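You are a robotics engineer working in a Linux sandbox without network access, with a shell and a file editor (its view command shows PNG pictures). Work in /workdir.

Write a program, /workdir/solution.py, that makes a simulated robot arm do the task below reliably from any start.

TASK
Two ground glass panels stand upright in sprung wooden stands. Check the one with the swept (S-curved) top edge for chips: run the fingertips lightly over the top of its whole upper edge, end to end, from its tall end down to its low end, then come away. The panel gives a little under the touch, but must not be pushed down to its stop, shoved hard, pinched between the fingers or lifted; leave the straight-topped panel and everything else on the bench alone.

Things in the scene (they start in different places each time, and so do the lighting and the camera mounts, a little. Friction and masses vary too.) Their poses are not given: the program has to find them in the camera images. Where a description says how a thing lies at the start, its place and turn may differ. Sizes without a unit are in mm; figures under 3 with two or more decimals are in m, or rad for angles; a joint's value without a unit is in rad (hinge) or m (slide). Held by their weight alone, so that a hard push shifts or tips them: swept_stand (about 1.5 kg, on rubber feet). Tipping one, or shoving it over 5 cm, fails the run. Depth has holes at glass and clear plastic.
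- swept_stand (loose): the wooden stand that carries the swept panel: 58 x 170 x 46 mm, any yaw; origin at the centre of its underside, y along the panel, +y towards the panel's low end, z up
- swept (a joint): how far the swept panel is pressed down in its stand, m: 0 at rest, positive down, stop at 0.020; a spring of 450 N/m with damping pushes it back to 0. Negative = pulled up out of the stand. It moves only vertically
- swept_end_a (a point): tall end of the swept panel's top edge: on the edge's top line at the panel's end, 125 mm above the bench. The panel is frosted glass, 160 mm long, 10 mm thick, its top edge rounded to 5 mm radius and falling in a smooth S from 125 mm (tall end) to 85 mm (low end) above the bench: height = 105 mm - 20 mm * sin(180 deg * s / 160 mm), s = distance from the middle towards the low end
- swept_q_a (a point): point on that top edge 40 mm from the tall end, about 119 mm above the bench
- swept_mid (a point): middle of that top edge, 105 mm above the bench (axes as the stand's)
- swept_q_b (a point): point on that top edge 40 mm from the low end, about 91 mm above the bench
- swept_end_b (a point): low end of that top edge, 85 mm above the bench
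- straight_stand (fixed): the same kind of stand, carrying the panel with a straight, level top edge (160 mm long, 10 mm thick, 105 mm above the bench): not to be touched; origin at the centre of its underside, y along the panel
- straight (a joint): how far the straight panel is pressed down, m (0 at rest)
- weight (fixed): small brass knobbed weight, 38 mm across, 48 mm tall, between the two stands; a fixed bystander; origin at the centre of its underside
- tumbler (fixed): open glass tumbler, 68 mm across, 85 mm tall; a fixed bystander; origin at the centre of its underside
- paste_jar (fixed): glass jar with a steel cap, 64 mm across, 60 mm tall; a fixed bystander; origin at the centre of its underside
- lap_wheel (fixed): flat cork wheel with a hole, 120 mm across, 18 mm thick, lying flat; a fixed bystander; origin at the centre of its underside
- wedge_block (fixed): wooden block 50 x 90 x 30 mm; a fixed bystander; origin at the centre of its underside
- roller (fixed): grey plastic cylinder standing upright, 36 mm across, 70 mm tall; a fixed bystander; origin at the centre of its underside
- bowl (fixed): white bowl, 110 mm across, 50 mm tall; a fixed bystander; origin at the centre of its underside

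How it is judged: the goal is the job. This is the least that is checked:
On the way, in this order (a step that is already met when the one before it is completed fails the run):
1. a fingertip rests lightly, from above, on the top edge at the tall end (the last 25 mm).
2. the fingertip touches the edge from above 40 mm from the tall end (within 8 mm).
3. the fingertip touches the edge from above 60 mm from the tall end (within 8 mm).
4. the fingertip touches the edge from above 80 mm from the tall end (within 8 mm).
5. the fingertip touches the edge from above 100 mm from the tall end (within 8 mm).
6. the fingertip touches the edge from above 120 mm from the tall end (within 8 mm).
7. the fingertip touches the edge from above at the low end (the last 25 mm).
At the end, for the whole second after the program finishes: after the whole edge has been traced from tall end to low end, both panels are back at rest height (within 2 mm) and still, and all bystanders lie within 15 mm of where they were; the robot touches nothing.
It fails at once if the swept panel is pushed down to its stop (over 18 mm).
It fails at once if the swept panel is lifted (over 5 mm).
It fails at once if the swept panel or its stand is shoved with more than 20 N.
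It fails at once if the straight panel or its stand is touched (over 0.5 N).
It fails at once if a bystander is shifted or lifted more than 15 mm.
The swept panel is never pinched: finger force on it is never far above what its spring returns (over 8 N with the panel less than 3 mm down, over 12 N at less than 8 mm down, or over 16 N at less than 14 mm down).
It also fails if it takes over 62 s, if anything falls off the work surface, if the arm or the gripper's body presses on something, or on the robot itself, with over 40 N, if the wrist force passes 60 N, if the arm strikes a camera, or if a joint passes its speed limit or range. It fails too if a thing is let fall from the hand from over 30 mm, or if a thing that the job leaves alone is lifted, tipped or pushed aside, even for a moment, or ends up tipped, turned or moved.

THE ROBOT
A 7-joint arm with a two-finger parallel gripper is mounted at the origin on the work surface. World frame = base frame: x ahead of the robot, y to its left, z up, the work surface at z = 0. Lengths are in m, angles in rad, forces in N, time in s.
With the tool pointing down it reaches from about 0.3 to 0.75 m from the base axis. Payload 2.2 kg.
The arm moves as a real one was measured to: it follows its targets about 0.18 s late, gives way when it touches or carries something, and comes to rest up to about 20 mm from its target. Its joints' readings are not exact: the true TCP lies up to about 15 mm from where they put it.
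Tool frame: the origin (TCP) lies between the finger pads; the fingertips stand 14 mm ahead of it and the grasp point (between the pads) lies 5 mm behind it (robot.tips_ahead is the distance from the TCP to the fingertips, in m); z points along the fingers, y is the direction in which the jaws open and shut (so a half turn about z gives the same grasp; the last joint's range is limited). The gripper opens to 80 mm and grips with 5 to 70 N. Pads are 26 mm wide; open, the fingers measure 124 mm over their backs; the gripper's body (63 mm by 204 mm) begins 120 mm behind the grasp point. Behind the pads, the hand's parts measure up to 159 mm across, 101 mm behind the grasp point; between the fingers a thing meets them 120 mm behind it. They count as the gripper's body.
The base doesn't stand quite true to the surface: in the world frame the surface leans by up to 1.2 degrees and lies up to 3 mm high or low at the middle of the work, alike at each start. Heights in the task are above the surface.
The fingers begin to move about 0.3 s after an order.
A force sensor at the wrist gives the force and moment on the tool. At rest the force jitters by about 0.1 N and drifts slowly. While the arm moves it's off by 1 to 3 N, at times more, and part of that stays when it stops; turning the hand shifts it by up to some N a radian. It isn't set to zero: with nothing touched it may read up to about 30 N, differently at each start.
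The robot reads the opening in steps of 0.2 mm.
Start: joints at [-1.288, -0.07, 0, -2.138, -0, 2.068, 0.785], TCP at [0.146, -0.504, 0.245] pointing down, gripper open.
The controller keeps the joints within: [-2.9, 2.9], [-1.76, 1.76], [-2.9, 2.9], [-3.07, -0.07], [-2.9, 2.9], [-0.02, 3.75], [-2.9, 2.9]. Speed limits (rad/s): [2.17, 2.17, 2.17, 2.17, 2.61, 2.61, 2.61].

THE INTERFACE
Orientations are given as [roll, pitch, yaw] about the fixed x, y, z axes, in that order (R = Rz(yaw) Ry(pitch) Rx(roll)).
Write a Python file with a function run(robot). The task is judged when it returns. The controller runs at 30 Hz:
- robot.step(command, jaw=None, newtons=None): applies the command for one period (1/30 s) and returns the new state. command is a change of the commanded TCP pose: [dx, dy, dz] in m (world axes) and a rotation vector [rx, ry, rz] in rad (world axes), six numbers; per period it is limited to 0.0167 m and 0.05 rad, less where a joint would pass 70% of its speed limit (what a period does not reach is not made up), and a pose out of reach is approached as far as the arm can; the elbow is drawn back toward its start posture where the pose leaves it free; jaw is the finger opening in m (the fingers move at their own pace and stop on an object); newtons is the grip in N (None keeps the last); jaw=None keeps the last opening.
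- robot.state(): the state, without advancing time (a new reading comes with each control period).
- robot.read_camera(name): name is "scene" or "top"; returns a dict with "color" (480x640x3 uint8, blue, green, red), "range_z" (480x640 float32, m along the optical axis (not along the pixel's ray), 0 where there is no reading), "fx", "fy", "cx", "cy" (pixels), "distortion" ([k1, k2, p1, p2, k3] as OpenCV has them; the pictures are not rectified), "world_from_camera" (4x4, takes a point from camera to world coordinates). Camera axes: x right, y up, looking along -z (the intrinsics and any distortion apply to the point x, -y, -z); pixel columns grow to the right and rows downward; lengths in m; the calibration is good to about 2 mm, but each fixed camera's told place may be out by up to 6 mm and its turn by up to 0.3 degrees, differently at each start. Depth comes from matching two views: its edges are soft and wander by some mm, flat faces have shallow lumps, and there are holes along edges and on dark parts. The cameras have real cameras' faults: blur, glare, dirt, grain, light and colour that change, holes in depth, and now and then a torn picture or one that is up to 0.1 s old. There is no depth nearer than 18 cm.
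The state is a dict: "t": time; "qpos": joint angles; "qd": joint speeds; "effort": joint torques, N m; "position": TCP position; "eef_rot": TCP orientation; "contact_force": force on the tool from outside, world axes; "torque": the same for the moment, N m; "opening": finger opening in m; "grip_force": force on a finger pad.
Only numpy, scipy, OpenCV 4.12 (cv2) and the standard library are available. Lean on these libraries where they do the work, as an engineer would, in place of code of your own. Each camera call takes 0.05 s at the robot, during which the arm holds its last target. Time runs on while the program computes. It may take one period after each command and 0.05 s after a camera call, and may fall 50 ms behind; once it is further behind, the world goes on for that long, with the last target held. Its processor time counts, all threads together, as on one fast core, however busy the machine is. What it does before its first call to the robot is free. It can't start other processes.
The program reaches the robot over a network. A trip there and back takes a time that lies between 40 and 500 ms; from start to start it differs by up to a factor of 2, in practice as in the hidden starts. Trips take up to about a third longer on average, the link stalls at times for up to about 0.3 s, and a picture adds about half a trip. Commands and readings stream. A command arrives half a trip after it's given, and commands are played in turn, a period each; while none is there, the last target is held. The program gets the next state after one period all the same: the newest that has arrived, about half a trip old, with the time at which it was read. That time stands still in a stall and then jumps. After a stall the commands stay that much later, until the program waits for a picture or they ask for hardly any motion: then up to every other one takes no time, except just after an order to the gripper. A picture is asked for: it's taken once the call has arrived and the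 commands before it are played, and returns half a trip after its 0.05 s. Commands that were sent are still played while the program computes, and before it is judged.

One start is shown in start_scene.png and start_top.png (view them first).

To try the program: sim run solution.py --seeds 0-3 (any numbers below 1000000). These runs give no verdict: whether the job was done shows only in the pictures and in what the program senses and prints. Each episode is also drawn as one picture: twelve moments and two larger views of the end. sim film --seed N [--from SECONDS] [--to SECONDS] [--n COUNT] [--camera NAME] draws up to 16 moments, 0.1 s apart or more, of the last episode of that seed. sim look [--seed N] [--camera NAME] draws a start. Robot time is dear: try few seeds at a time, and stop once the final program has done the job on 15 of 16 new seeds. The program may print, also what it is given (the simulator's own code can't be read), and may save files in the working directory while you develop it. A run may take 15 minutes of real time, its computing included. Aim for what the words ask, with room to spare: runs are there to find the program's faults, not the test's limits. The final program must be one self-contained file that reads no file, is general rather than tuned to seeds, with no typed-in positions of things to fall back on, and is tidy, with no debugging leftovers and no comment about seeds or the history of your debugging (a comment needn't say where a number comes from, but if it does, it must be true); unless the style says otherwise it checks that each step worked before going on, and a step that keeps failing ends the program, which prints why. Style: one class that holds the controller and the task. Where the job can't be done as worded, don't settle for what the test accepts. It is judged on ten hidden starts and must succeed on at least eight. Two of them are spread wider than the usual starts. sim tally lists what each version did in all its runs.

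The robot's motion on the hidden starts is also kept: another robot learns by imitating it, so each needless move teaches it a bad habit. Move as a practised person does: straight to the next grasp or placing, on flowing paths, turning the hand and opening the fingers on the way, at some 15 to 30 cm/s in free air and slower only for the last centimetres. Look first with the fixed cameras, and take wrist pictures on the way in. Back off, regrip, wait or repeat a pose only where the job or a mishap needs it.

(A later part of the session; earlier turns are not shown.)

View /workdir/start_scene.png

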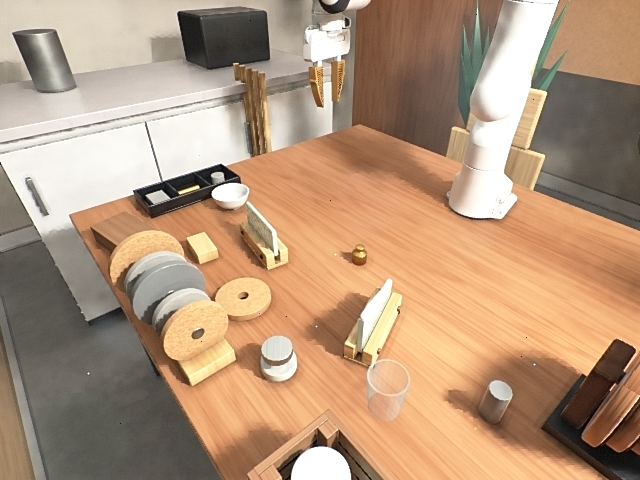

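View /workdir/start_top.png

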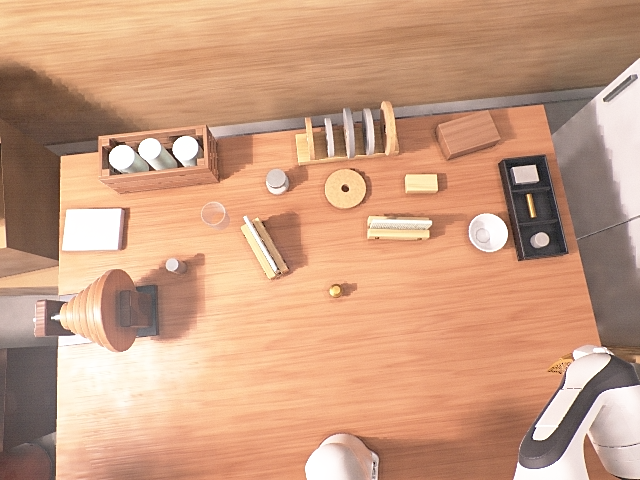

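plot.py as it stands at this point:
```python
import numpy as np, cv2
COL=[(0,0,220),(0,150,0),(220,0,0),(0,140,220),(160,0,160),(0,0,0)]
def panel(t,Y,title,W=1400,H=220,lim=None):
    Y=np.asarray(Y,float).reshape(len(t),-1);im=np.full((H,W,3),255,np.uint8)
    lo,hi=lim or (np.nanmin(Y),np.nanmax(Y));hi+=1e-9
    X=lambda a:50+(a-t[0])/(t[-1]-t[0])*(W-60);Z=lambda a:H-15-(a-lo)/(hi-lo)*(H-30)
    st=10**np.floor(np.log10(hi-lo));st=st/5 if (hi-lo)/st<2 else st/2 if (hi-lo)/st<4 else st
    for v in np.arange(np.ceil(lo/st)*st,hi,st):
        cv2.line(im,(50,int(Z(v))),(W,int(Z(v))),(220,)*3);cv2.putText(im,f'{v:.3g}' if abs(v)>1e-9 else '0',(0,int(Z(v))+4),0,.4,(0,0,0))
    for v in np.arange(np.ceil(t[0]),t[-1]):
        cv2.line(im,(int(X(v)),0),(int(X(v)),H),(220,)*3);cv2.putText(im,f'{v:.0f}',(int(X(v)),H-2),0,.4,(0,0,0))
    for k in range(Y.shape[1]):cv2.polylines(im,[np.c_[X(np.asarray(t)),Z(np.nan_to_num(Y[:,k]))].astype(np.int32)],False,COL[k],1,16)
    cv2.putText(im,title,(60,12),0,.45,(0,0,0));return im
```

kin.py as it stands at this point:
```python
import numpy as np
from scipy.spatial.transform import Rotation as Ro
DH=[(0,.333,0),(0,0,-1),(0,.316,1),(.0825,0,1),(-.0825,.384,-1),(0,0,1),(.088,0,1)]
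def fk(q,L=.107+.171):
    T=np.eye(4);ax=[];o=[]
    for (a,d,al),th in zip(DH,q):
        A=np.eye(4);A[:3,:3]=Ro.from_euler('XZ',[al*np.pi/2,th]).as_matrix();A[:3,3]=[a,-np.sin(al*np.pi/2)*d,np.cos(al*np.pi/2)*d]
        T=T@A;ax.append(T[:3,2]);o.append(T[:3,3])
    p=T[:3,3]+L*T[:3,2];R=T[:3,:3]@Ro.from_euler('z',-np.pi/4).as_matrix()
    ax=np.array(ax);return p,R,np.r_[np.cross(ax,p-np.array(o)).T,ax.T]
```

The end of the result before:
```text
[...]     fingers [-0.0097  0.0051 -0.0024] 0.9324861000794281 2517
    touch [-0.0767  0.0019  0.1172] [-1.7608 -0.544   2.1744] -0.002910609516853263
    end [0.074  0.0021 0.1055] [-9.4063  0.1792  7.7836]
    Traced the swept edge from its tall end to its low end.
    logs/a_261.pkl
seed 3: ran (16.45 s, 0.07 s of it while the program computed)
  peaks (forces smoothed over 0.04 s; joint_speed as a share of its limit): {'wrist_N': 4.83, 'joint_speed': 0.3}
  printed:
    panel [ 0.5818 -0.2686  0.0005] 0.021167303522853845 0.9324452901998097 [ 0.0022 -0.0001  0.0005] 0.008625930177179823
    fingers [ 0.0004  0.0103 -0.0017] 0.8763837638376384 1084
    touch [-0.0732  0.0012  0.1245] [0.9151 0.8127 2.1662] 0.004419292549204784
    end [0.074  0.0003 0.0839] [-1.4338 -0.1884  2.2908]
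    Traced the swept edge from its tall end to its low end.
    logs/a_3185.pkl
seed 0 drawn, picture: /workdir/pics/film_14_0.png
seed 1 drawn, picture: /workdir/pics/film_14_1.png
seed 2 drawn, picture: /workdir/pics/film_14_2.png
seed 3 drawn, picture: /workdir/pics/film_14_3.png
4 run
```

```bash
cd /workdir; cat > a5.py <<'E'
import pickle,sys,numpy as np,cv2
from plot import panel
from scipy.spatial.transform import Rotation as Ro
eh=lambda s:.105-.02*np.sin(np.pi/2*np.clip(s/.08,-1,1))
cols=[]
for f in sys.argv[1:]:
    d=pickle.load(open(f,'rb'));M=d['panel'];L=[l for l in d['log'] if l[2] in('touch_down','stroke','come_away')]
    t=np.array([l[1]['t'] for l in L]);tip=np.array([l[1]['position']+.014*Ro.from_euler('xyz',l[1]['eef_rot']).as_matrix()[:,2] for l in L])
    tip=(tip+d['err']-M[:3,3])@M[:3,:3];F=(np.array([l[1]['contact_force'] for l in L])-d['zero'])@M[:3,:3]
    cmd=np.cumsum([l[0][:3] for l in L],0)@M[:3,:3]+tip[0]
    cols.append(np.hstack([panel(t,np.c_[tip[:,0]*200,tip[:,1]*1e3,(tip[:,2]-eh(tip[:,0]))*1e3,cmd[:,1]*1e3,(cmd[:,2]-eh(cmd[:,0]))*1e3].clip(-22,22),f+' s/5 w h cmdw cmdh',W=900,H=300,lim=(-22,22)),panel(t,F.clip(-5,8),'F',W=900,H=300,lim=(-5,8))]))
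cv2.imwrite('pics/a.png',np.vstack(cols))
E
python3 a5.py logs/a_3501.pkl logs/a_1017.pkl logs/a_261.pkl logs/a_3185.pkl
```

View /workdir/pics/a.png

View /workdir/pics/film_14_2.png

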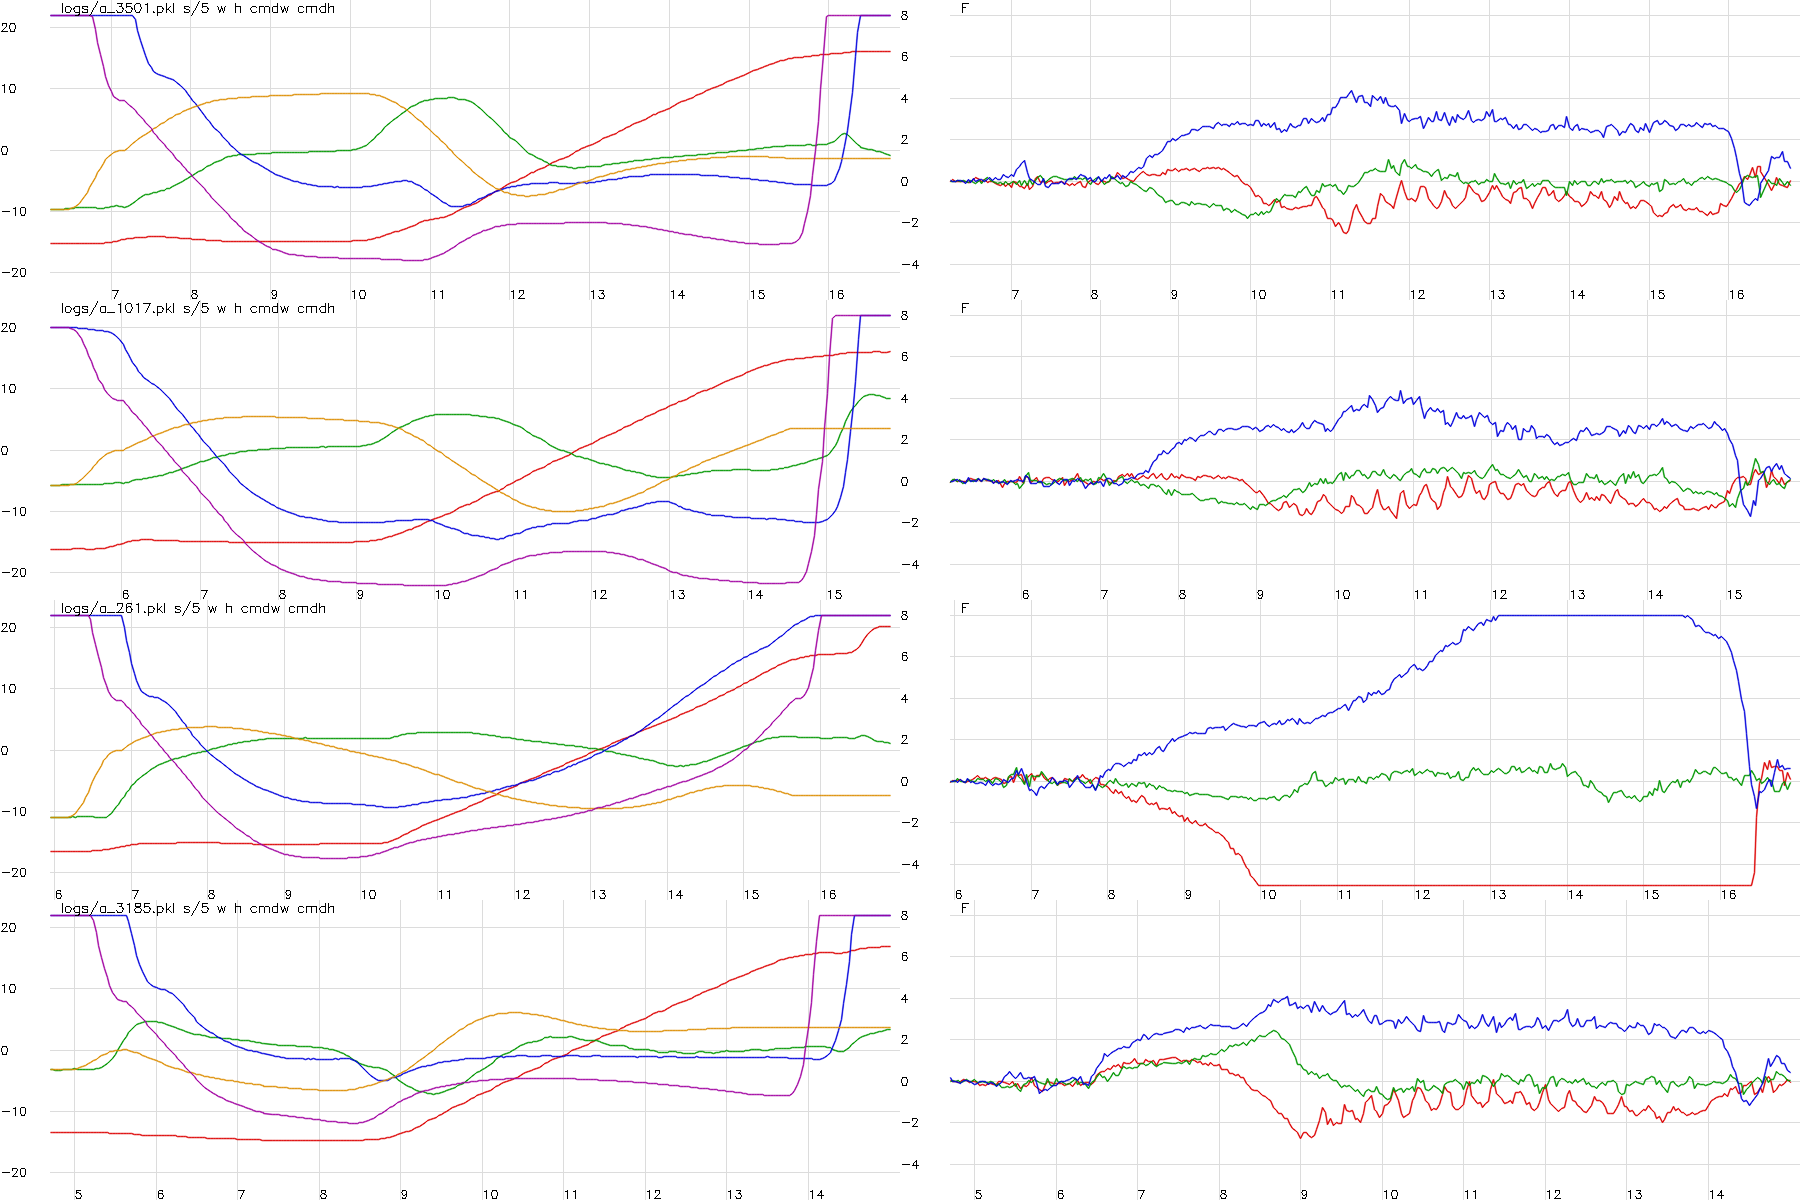

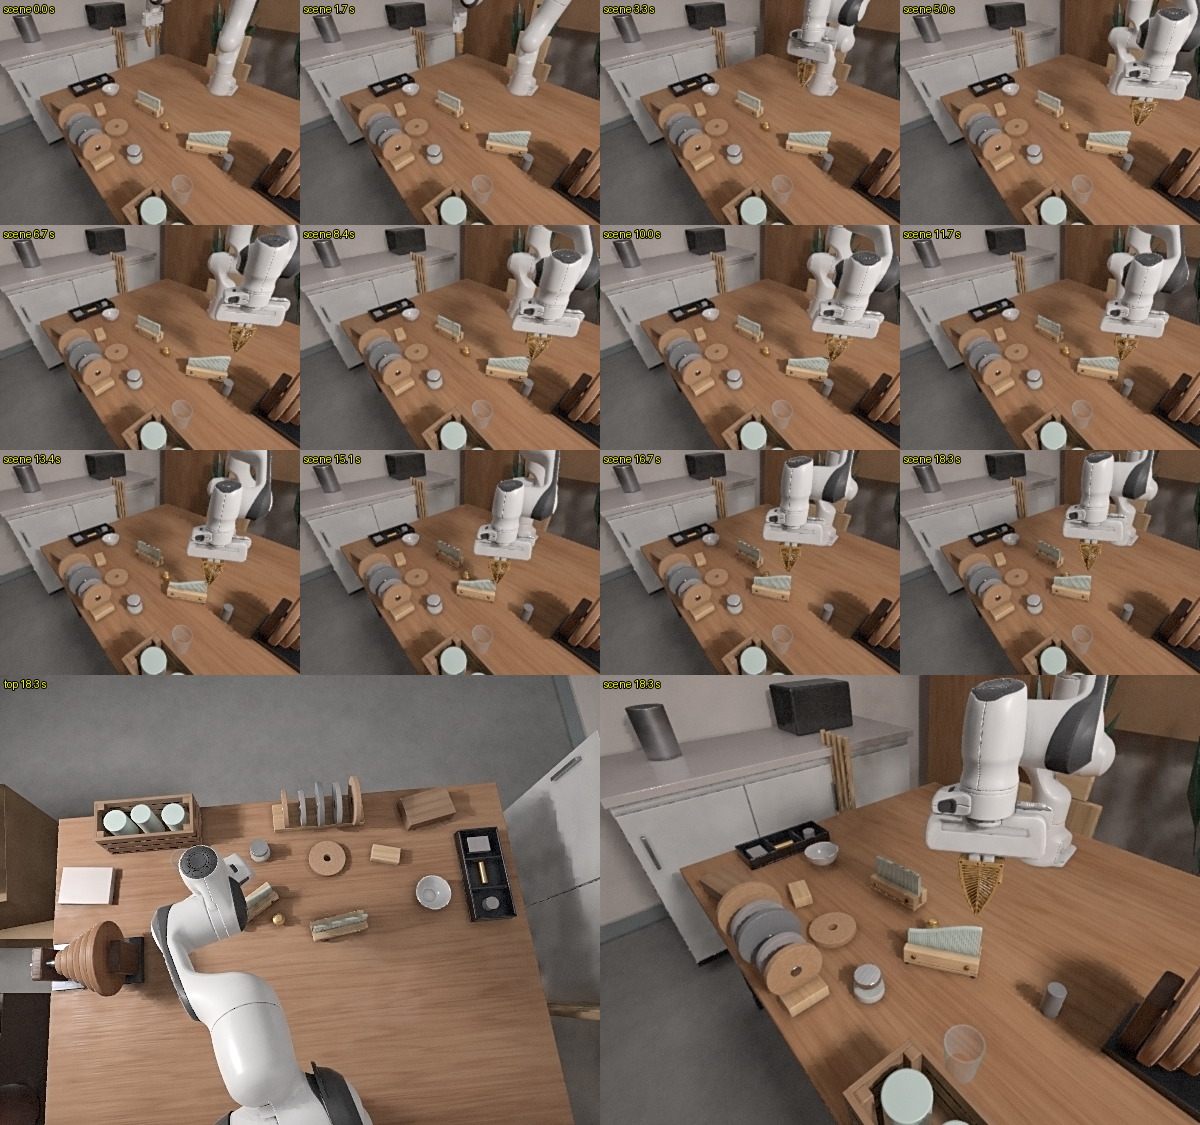

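```bash
cd /workdir; cat > a6.py <<'E'
import pickle,glob,numpy as np,cv2
from kin import *
from plot import panel
np.set_printoptions(precision=3,suppress=True,linewidth=150)
ims=[]
for f in sorted(glob.glob('logs/a_*')):
    d=pickle.load(open(f,'rb'));L=d['log'];print(f)
    for l in L[::45]:print(l[2][:6],l[1]['qpos'])
    M=d['panel'];S=[l for l in L if l[2]=='stroke']
    tip=np.array([l[1]['position']+.014*Ro.from_euler('xyz',l[1]['eef_rot']).as_matrix()[:,2] for l in S]);tip=(tip+d['err']-M[:3,3])@M[:3,:3]
    F=(np.array([l[1]['contact_force'] for l in S])-d['zero'])@M[:3,:3]
    ims.append(panel(tip[:,0]*100,np.c_[F[:,0]/F[:,2],0*F[:,0]],f,H=160))
    row=[]
    for n,c,k in d['pics'][1:]:
        T=np.linalg.inv(c['world_from_camera']);x=T[:3,:3]@(M[:3,3]+[0,0,.14])+T[:3,3]
        u=c['cx']+c['fx']*x[0]/-x[2];v=c['cy']-c['fy']*x[1]/-x[2]
        row.append(cv2.resize(cv2.getRectSubPix(c['color'],(175,150),(u,v)),None,fx=4,fy=4,interpolation=cv2.INTER_CUBIC))
    cv2.imwrite('pics/z_%s.png'%f[7:-4],row[-1])
cv2.imwrite('pics/a.png',np.vstack(ims))
z=[cv2.imread(f) for f in sorted(glob.glob('pics/z_*'))];cv2.imwrite('pics/b.png',np.vstack([np.hstack(z[:2]),np.hstack(z[2:4])]))
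E
python3 a6.py
```

View /workdir/pics/a.png

View /workdir/pics/b.png

```text
logs/a_1017.pkl
travel [-1.288 -0.071  0.    -2.142 -0.     2.068  0.785]
travel [-0.992 -0.186  0.22  -2.28   0.039  2.081  0.862]
travel [-0.479  0.295  0.352 -1.88  -0.104  2.151  1.045]
touch_ [-0.335  0.296  0.197 -1.866 -0.086  2.151  1.045]
touch_ [-0.267  0.319  0.112 -1.865 -0.063  2.169  1.025]
touch_ [-0.224  0.349  0.065 -1.862 -0.047  2.198  1.015]
stroke [-0.213  0.353  0.028 -1.862 -0.028  2.208  0.978]
stroke [-0.253  0.345 -0.005 -1.912 -0.018  2.253  0.901]
stroke [-0.312  0.342 -0.021 -1.954 -0.013  2.289  0.825]
stroke [-0.376  0.363 -0.025 -1.955 -0.006  2.312  0.752]
come_a [-0.391  0.288 -0.025 -1.869 -0.006  2.168  0.74 ]
logs/a_261.pkl
travel [-1.288 -0.071  0.    -2.142  0.     2.068  0.785]
travel [-0.979 -0.578  0.144 -2.622  0.079  2.033  0.627]
travel [-0.142 -0.452  0.51  -2.568  0.247  2.166  0.711]
travel [ 0.196  0.07   0.419 -2.181 -0.028  2.24   0.796]
touch_ [ 0.366  0.084  0.242 -2.179 -0.028  2.254  0.796]
touch_ [ 0.461  0.156  0.139 -2.165 -0.028  2.311  0.796]
stroke [ 0.514  0.167  0.088 -2.165 -0.026  2.322  0.796]
stroke [ 0.518  0.173  0.03  -2.165 -0.     2.333  0.726]
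stroke [ 0.47   0.187  0.002 -2.17   0.012  2.358  0.64 ]
stroke [ 0.408  0.199 -0.01  -2.165  0.022  2.371  0.559]
come_a [ 0.343  0.225 -0.017 -2.119  0.022  2.36   0.489]
logs/a_3185.pkl
travel [-1.288 -0.071  0.    -2.142 -0.     2.068  0.785]
travel [-1.004  0.039  0.194 -2.035 -0.003  2.07   0.368]
travel [-0.674  0.532  0.228 -1.499 -0.137  2.026 -0.12 ]
touch_ [-0.589  0.532  0.122 -1.492 -0.082  2.026 -0.152]
touch_ [-0.553  0.585  0.064 -1.477 -0.054  2.044 -0.177]
stroke [-0.529  0.597  0.038 -1.465 -0.042  2.045 -0.182]
stroke [-0.497  0.507  0.03  -1.631 -0.029  2.14  -0.182]
stroke [-0.465  0.407  0.027 -1.833 -0.022  2.236 -0.168]
stroke [-0.421  0.337  0.027 -1.987 -0.021  2.319 -0.121]
come_a [-0.39   0.278  0.027 -2.083 -0.021  2.359 -0.09 ]
logs/a_3501.pkl
travel [-1.288 -0.071  0.    -2.142 -0.     2.068  0.785]
travel [-1.015 -0.514  0.159 -2.573  0.08   2.05   0.774]
travel [-0.266 -0.409  0.541 -2.503  0.232  2.145  1.07 ]
travel [ 0.137  0.197  0.443 -2.009 -0.106  2.193  1.27 ]
touch_ [ 0.318  0.198  0.255 -2.001 -0.081  2.192  1.27 ]
touch_ [ 0.421  0.266  0.142 -1.985 -0.069  2.236  1.256]
stroke [ 0.474  0.277  0.084 -1.985 -0.047  2.246  1.239]
stroke [ 0.477  0.266  0.026 -2.023 -0.025  2.287  1.171]
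stroke [ 0.437  0.225 -0.008 -2.12  -0.019  2.337  1.094]
stroke [ 0.376  0.225 -0.027 -2.162 -0.012  2.379  1.01 ]
come_a [ 0.329  0.225 -0.032 -2.177 -0.009  2.394  0.957]
```

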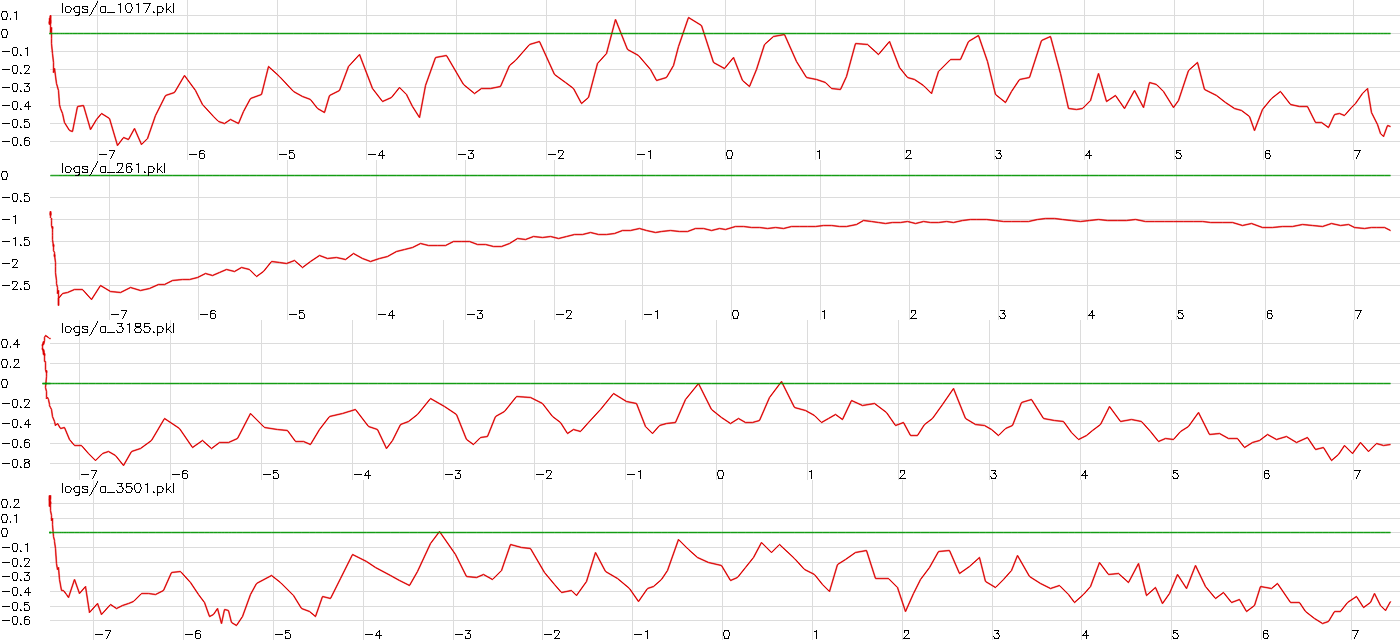

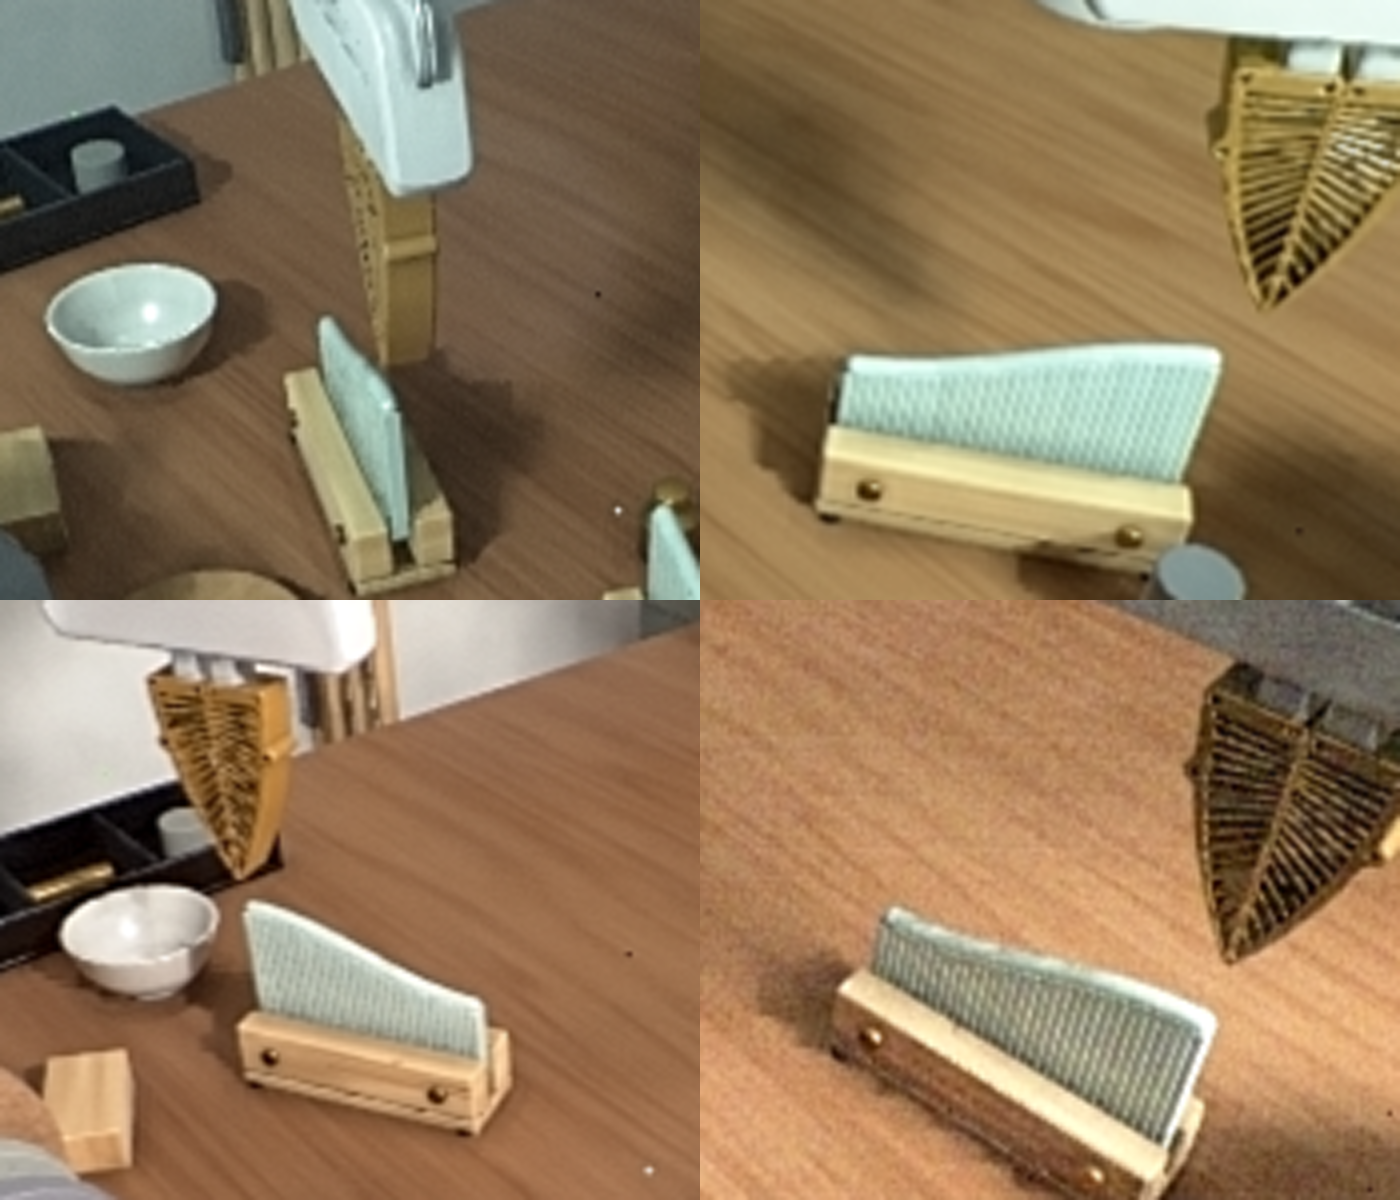

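```bash
cd /workdir; cat > a7.py <<'E'
import pickle,glob,numpy as np,cv2
from kin import *
from plot import panel
q0=np.array([-1.288,-.07,0,-2.138,0,2.068,.785]);LL=.2983
def cmdq(L,g,mode=0):
    q=q0.copy();p,R,_=fk(q,LL);Q=[]
    for c,s,_ in L:
        p=p+c[:3];R=Ro.from_rotvec(c[3:]).as_matrix()@R
        for k in range(2):
            pp,RR,J=fk(q,LL);e=np.r_[p-pp,Ro.from_matrix(R@RR.T).as_rotvec()];Ji=np.linalg.pinv(J)
            d=q0-q
            if mode==1:d=d*[0,0,1,0,0,0,0]
            q=q+Ji@e+(k==0)*g*(d-Ji@J@d)
        Q.append(q)
    return np.array(Q)
if __name__=='__main__':
  for f in ['logs/a_3501.pkl','logs/a_3185.pkl']:
    L=pickle.load(open(f,'rb'))['log'];M=np.array([l[1]['qpos'] for l in L])
    for mode in(0,1):
      for g in(.01,.02,.025,.03,.04,.05):
        Q=cmdq(L,g,mode);print(f,mode,g,np.round(np.std(M[9:]-Q[:-9],0)*1000))
E
python3 a7.py
```

```text
logs/a_3501.pkl 0 0.01 [228.  59. 218.  42. 111.  21.  65.]
logs/a_3501.pkl 0 0.02 [229.  54. 218.  41. 105.  19.  61.]
logs/a_3501.pkl 0 0.025 [231.  53. 220.  41. 104.  19.  60.]
logs/a_3501.pkl 0 0.03 [233.  52. 221.  41. 104.  18.  59.]
logs/a_3501.pkl 0 0.04 [236.  51. 224.  41. 103.  18.  58.]
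logs/a_3501.pkl 0 0.05 [238.  51. 226.  41. 103.  18.  58.]
logs/a_3501.pkl 1 0.01 [111.  49. 110.  42.  60.  23.  37.]
logs/a_3501.pkl 1 0.02 [42. 43. 46. 41. 28. 21. 23.]
logs/a_3501.pkl 1 0.025 [21. 43. 30. 41. 21. 21. 23.]
logs/a_3501.pkl 1 0.03 [22. 43. 31. 41. 20. 20. 24.]
logs/a_3501.pkl 1 0.04 [51. 43. 56. 41. 24. 20. 28.]
logs/a_3501.pkl 1 0.05 [76. 44. 79. 41. 30. 20. 32.]
logs/a_3185.pkl 0 0.01 [136.  24. 139.  43.  65.  22.  61.]
logs/a_3185.pkl 0 0.02 [139.  23. 142.  43.  65.  22.  62.]
logs/a_3185.pkl 0 0.025 [140.  23. 142.  43.  66.  22.  62.]
logs/a_3185.pkl 0 0.03 [141.  23. 143.  43.  66.  22.  62.]
logs/a_3185.pkl 0 0.04 [141.  23. 144.  43.  66.  22.  63.]
logs/a_3185.pkl 0 0.05 [142.  23. 144.  43.  66.  22.  63.]
logs/a_3185.pkl 1 0.01 [29. 30. 35. 44. 23. 25. 26.]
logs/a_3185.pkl 1 0.02 [11. 29. 12. 44. 10. 25. 21.]
logs/a_3185.pkl 1 0.025 [ 5. 28.  5. 44.  9. 24. 21.]
logs/a_3185.pkl 1 0.03 [ 4. 28.  7. 43. 11. 24. 23.]
logs/a_3185.pkl 1 0.04 [12. 27. 18. 43. 16. 24. 26.]
logs/a_3185.pkl 1 0.05 [19. 27. 27. 43. 20. 24. 28.]
```

```bash
cd /workdir; cat > a8.py <<'E'
from a7 import *
cols=[]
for f in ['logs/a_3501.pkl','logs/a_3185.pkl','logs/a_1017.pkl']:
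    L=pickle.load(open(f,'rb'))['log'];M=np.array([l[1]['qpos'] for l in L]);Q=cmdq(L,.0265,1)
    # the picture pause shifts nothing in index terms; find the lag on the lift
    n=8;t=np.arange(len(Q))/30;k=[i for i,l in enumerate(L) if l[2]=='touch_down'][0]
    E=(M[n:]-Q[:-n])[k-20:];V=np.gradient(M,axis=0)[n:][k-20:]*30
    cols.append(np.vstack([panel(t[n:][k-20:],np.c_[E[:,j]*1000,np.clip(V[:,j]*200,-25,25)],f'j{j+1}',W=620,H=190,lim=(-35,35)) for j in range(7)]))
cv2.imwrite('pics/a.png',np.hstack(cols))
E
python3 a8.py
```

View /workdir/pics/a.png

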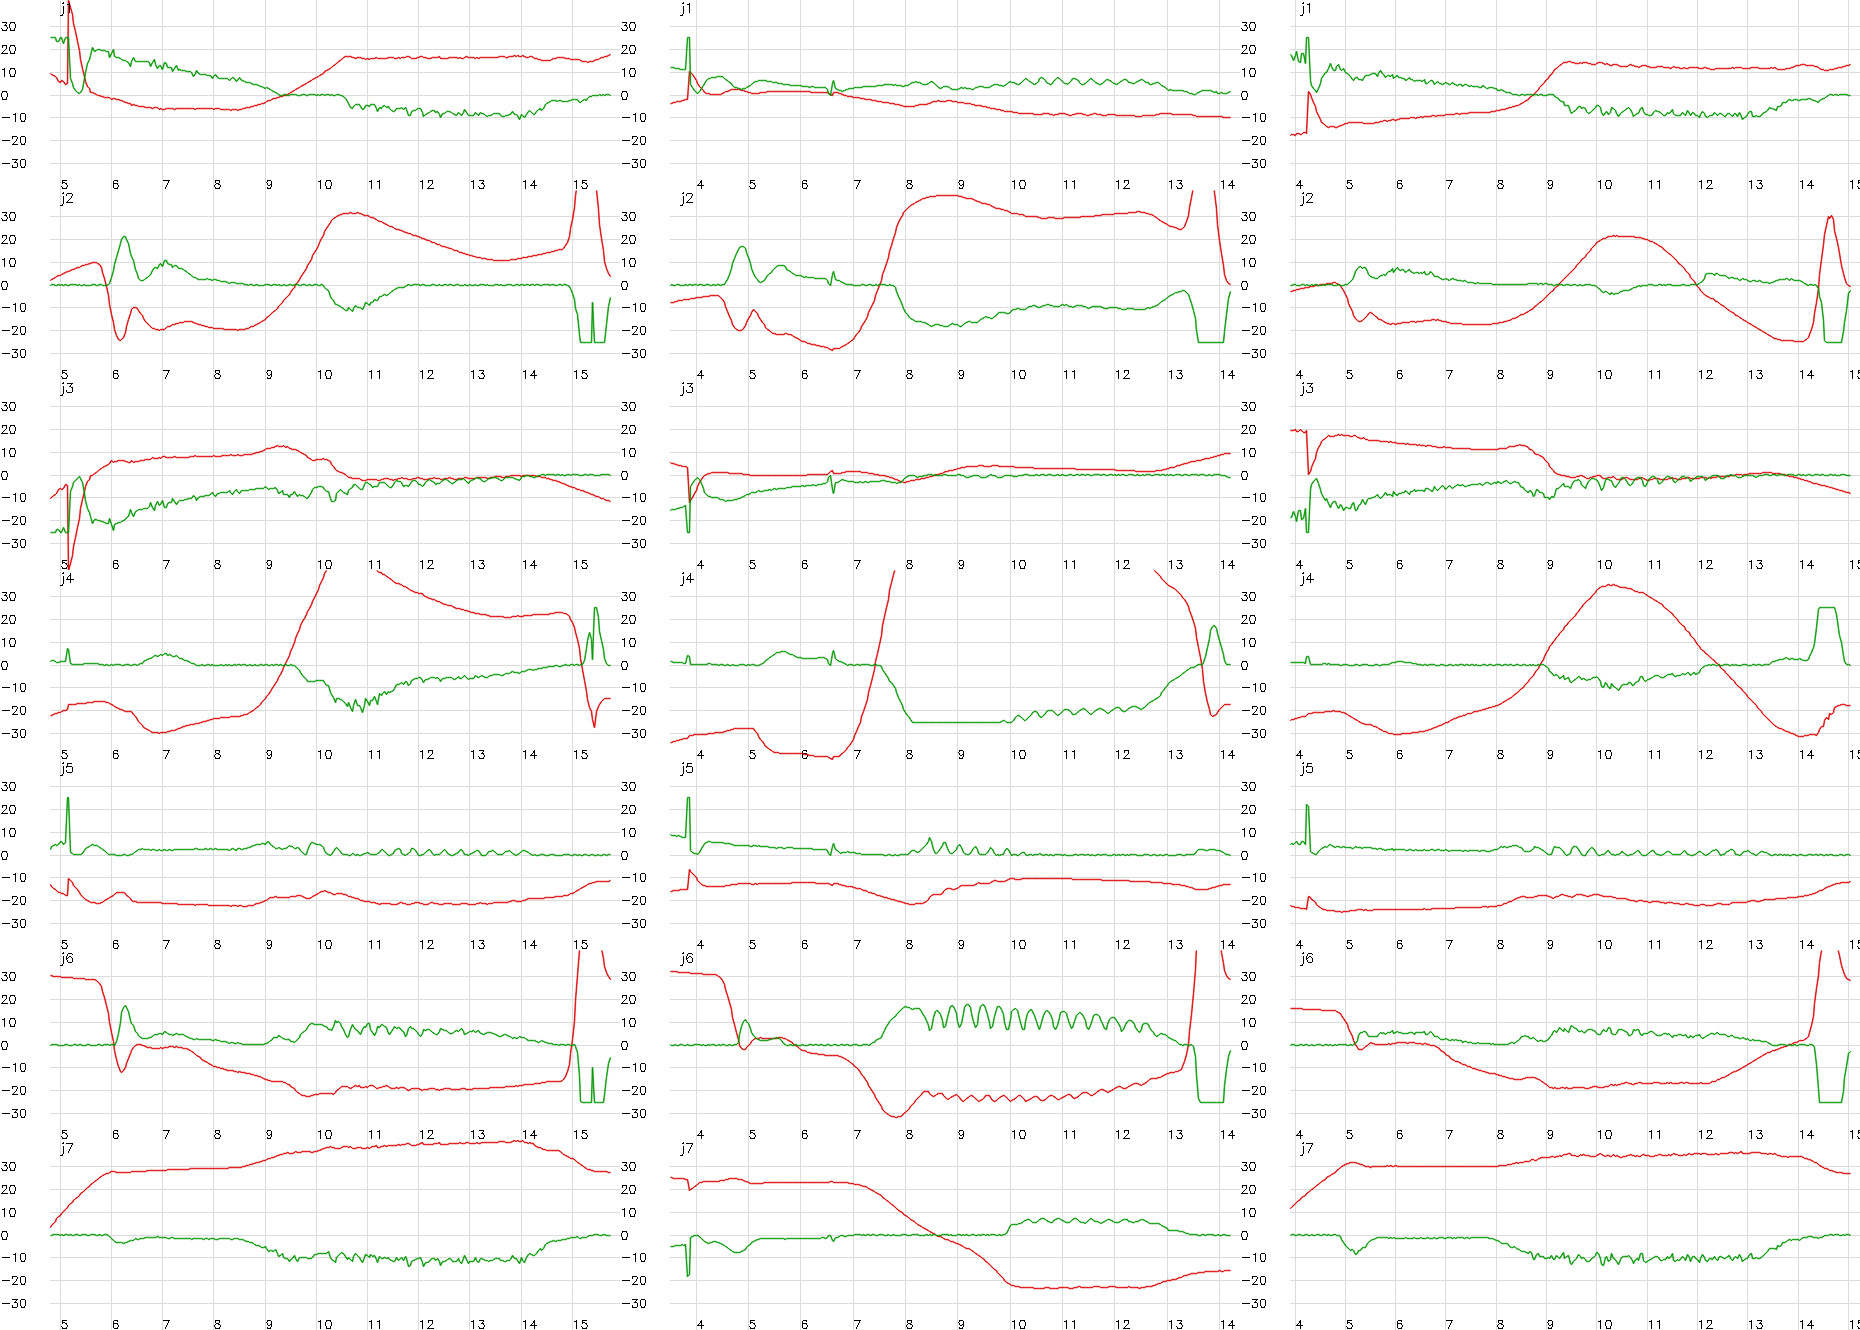

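```bash
cd /workdir; cat > a9.py <<'E'
from a7 import *
from scipy.optimize import least_squares
np.set_printoptions(precision=3,suppress=True,linewidth=150)
D=[]
for f in sorted(glob.glob('logs/a_*')):
    d=pickle.load(open(f,'rb'));L=d['log'];Q=cmdq(L,.0265,1)
    k=[i for i,l in enumerate(L) if l[2]=='touch_down'][0];t=np.array([l[1]['t'] for l in L])
    off=np.median((t-np.arange(len(t))/30)[k+15:])
    idx=np.arange(k+18,len(L));q=np.array([L[i][1]['qpos'] for i in idx]);qd=np.array([L[i][1]['qd'] for i in idx])
    J=np.array([fk(x,LL)[2] for x in q]);F=np.array([L[i][1]['contact_force'] for i in idx])-d['zero']
    F[[L[i][2]=='come_away' and np.linalg.norm(F[j])<1.5 for j,i in enumerate(idx)]]=0
    D.append((Q,(t[idx]-off)*30,q,qd,J,F))
def tau(x,i):
    Q,u,q,qd,J,F=D[i];Kq=x[:7];Dq=x[7:14];Kx=np.repeat(x[14:16],3);Dx=np.repeat(x[16:18],3)
    e=np.stack([np.interp(u-x[32+i],np.arange(len(Q)),Q[:,j]) for j in range(7)],1)-q
    w=Kx*np.einsum('nij,nj->ni',J,e)-Dx*np.einsum('nij,nj->ni',J,qd);w[:,:3]+=F
    return Kq*e-Dq*qd+np.einsum('nij,ni->nj',J,w)-x[25:32],qd
x0=np.r_[40,30,50,25,35,25,10,4,6,5,5,3,2,1,750,15,37,2,np.full(7,.5),np.zeros(7),np.full(len(D),4.)]
def res(x):
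    r=[]
    for i in range(len(D)):
        T,qd=tau(x,i);f=x[18:25];r.append(np.where(abs(qd)>.006,T-f*np.sign(qd),np.maximum(abs(T)-f,0)).ravel())
    return np.r_[np.concatenate(r),(x[:18]/x0[:18]-1)*np.r_[np.full(14,8),1,1,1,1]]
r=least_squares(res,x0,loss='soft_l1',f_scale=.1,x_scale=np.maximum(abs(x0),.3));x=r.x
print('Kq',x[:7],'\nDq',x[7:14],'\nKx',x[14:18],'\nfr',x[18:25],'\nbias',x[25:32],'\nlag',x[32:],np.std(r.fun))
np.save('arm.npy',x)
cv2.imwrite('pics/a.png',np.hstack([np.vstack([panel(D[i][1]/30,np.c_[tau(x,i)[0][:,j],np.tanh(D[i][3][:,j]/.006)*x[18+j]],f'j{j+1}',W=470,H=170) for j in range(7)]) for i in range(4)]))
E
python3 a9.py
```

View /workdir/pics/a.png

```text
Kq [36.806 48.592 33.568  3.817  6.135 39.007  3.711] 
Dq [-2.417  6.136  0.989  0.644  2.997  1.995  1.   ] 
Kx [308.48   -2.26   19.61    0.754] 
fr [0.576 1.086 1.051 0.693 0.276 0.969 0.038] 
bias [ 0.053 -1.713  1.151  1.309 -0.111 -0.096 -0.034] 
lag [7.522 6.975 9.118 9.246] 0.33785936244648995
```

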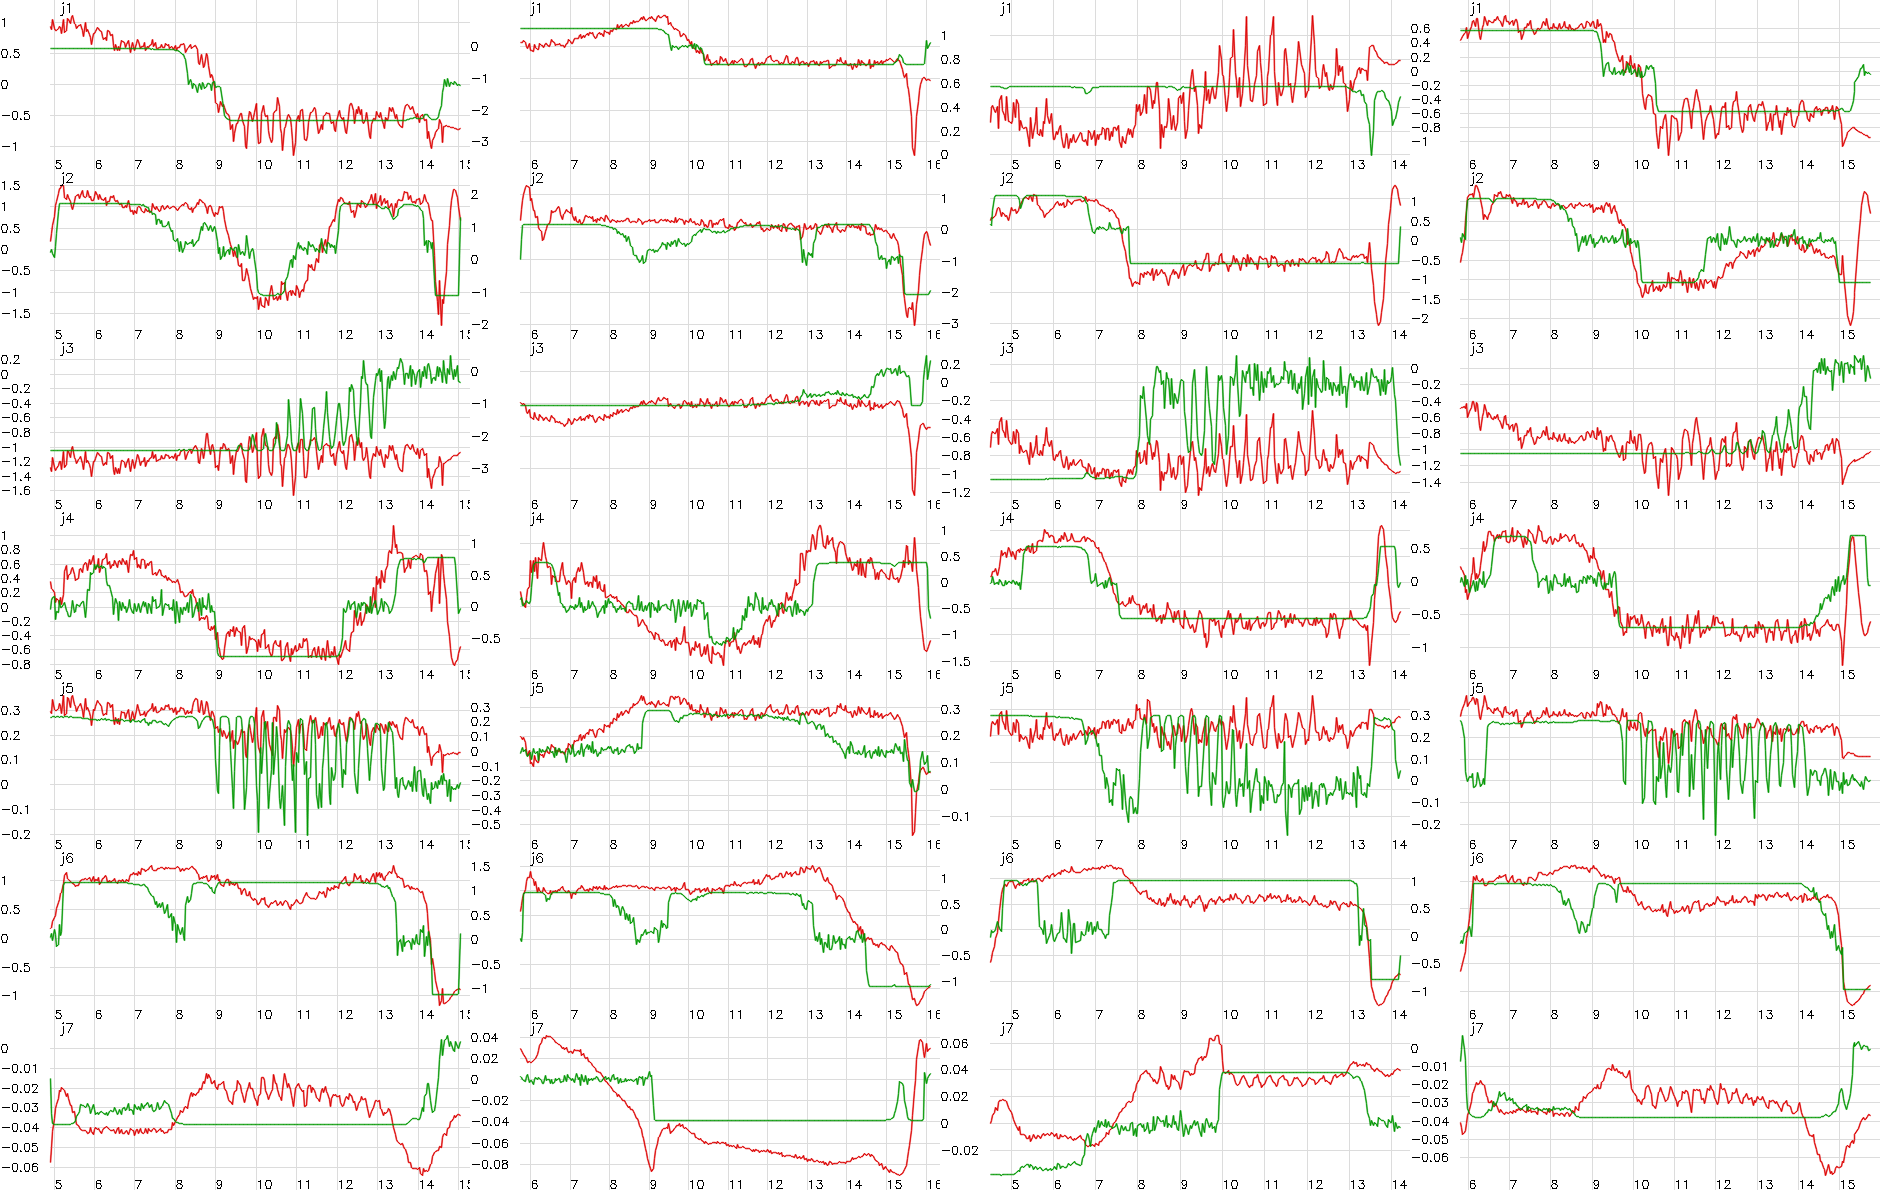

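```bash
cd /workdir; cat > a10.py <<'E'
from a7 import *
from scipy.optimize import least_squares
np.set_printoptions(precision=3,suppress=True,linewidth=150)
MASS=np.diag([1.,1.4,1.,.8,.1,.12,.08])
def advance(q,v,qc,Jf,ext,X,dt):
    # batched implicit step; X (B,P)
    Kx=np.repeat(X[:,14:16],3,1);Dx=np.repeat(X[:,16:18],3,1);I=np.eye(7)
    K=np.einsum('ij,bi,ik->bjk',Jf,Kx,Jf)+X[:,:7,None]*I;Dm=np.einsum('ij,bi,ik->bjk',Jf,Dx,Jf)+X[:,7:14,None]*I
    A=MASS/dt+Dm+K*dt;b=v@MASS/dt+np.einsum('bij,bj->bi',K,qc-q)+ext+X[:,25:32];v=v.copy()
    for it in range(12):
        for j in range(7):
            r=b[:,j]-(A[:,j]*v).sum(1)+A[:,j,j]*v[:,j];v[:,j]=np.sign(r)*np.maximum(abs(r)-X[:,18+j],0)/A[:,j,j]
    return q+v*dt,v
def load(files):
  D=[]
  for f in files:
    d=pickle.load(open(f,'rb'));L=d['log'];Q=cmdq(L,.0265,1)
    k=[i for i,l in enumerate(L) if l[2]=='touch_down'][0];t=np.array([l[1]['t'] for l in L])
    off=np.median((t-np.arange(len(t))/30)[k+15:]);idx=np.arange(k+8,len(L));u=(t[idx]-off)*30;u,un=np.unique(u,return_index=True);idx=idx[un]
    g=np.arange(np.ceil(u[0]),u[-1]);I=lambda a:np.stack([np.interp(g,u,c) for c in a.T],1)
    q=I(np.array([L[i][1]['qpos'] for i in idx]));F=np.array([L[i][1]['contact_force'] for i in idx])-d['zero']
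    F[[L[i][2]=='come_away' and np.linalg.norm(F[j])<1.5 for j,i in enumerate(idx)]]=0
    D.append((Q,g,q,np.array([fk(x,LL+.014)[2] for x in q]),np.array([fk(x,.107)[2] for x in q]),I(F)))
  return D
def simu(X,D):
    out=[]
    for i,(Q,g,qm,J,Jf,F) in enumerate(D):
        q=np.tile(qm[0],(len(X),1));v=0*q;r=[]
        QC=np.stack([np.interp(g[None]-X[:,32+i,None],np.arange(len(Q)),Q[:,j]) for j in range(7)],-1)
        for n in range(1,len(g)):
            q,v=advance(q,v,QC[:,n],Jf[n],J[n,:3].T@F[n],X,1/30);e=q-qm[n];r.append(np.c_[e@J[n,:3].T*1000,e@J[n,3:].T*150,e*50])
        out.append(np.stack(r,1))
    return out
if __name__=='__main__':
    D=load(sorted(glob.glob('logs/a_*')))
    x0=np.r_[40,30,50,25,35,25,10,4,6,5,5,3,2,1,400,15,37,2,.8,1.2,.8,1.2,.6,.5,.5,np.zeros(7),np.full(len(D),4.)];sc=np.maximum(abs(x0),.5)
    def R(X):return np.c_[np.concatenate([o.reshape(len(X),-1) for o in simu(X,D)],1),(X-x0)/sc*np.r_[np.full(18,10),np.full(14,3),np.zeros(len(D))]]
    def jac(x):r=R(np.vstack([x,x+np.diag(sc*.003)]));return ((r[1:]-r[0])/(sc*.003)[:,None]).T
    r=least_squares(lambda x:R(x[None])[0],x0,jac,x_scale=sc,loss='soft_l1',max_nfev=30);x=r.x;np.save('arm.npy',x)
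    print('Kq',x[:7],'\nDq',x[7:14],'\nKx',x[14:18],'\nfr',x[18:25],'\nbias',x[25:32],'\nlag',x[32:])
    for o in simu(x[None],D):print(np.sqrt((o[0]**2).mean(0)))
E
time OMP_NUM_THREADS=1 python3 a10.py
```

```text
Kq [56.31  30.622 58.961 26.798 38.    25.196  9.368] 
Dq [4.307 6.073 1.66  5.061 3.068 1.815 1.019] 
Kx [376.853  16.374  24.076   3.898] 
fr [0.728 1.142 0.519 1.002 0.823 0.595 0.516] 
bias [ 0.533  1.725 -0.085 -1.259 -0.015 -0.034 -0.042] 
lag [6.758 6.839 8.322 8.438]
[0.389 0.314 0.713 0.154 0.184 0.079 0.161 0.071 0.184 0.063 0.113 0.051 0.078]
[0.42  0.53  0.593 0.117 0.201 0.121 0.22  0.068 0.211 0.056 0.025 0.058 0.052]
[0.409 0.467 1.24  0.325 0.171 0.113 0.234 0.088 0.31  0.084 0.279 0.115 0.159]
[0.507 0.335 0.595 0.201 0.158 0.083 0.201 0.066 0.212 0.072 0.082 0.045 0.06 ]

real	0m31.601s
user	0m31.437s
sys	0m0.116s
```

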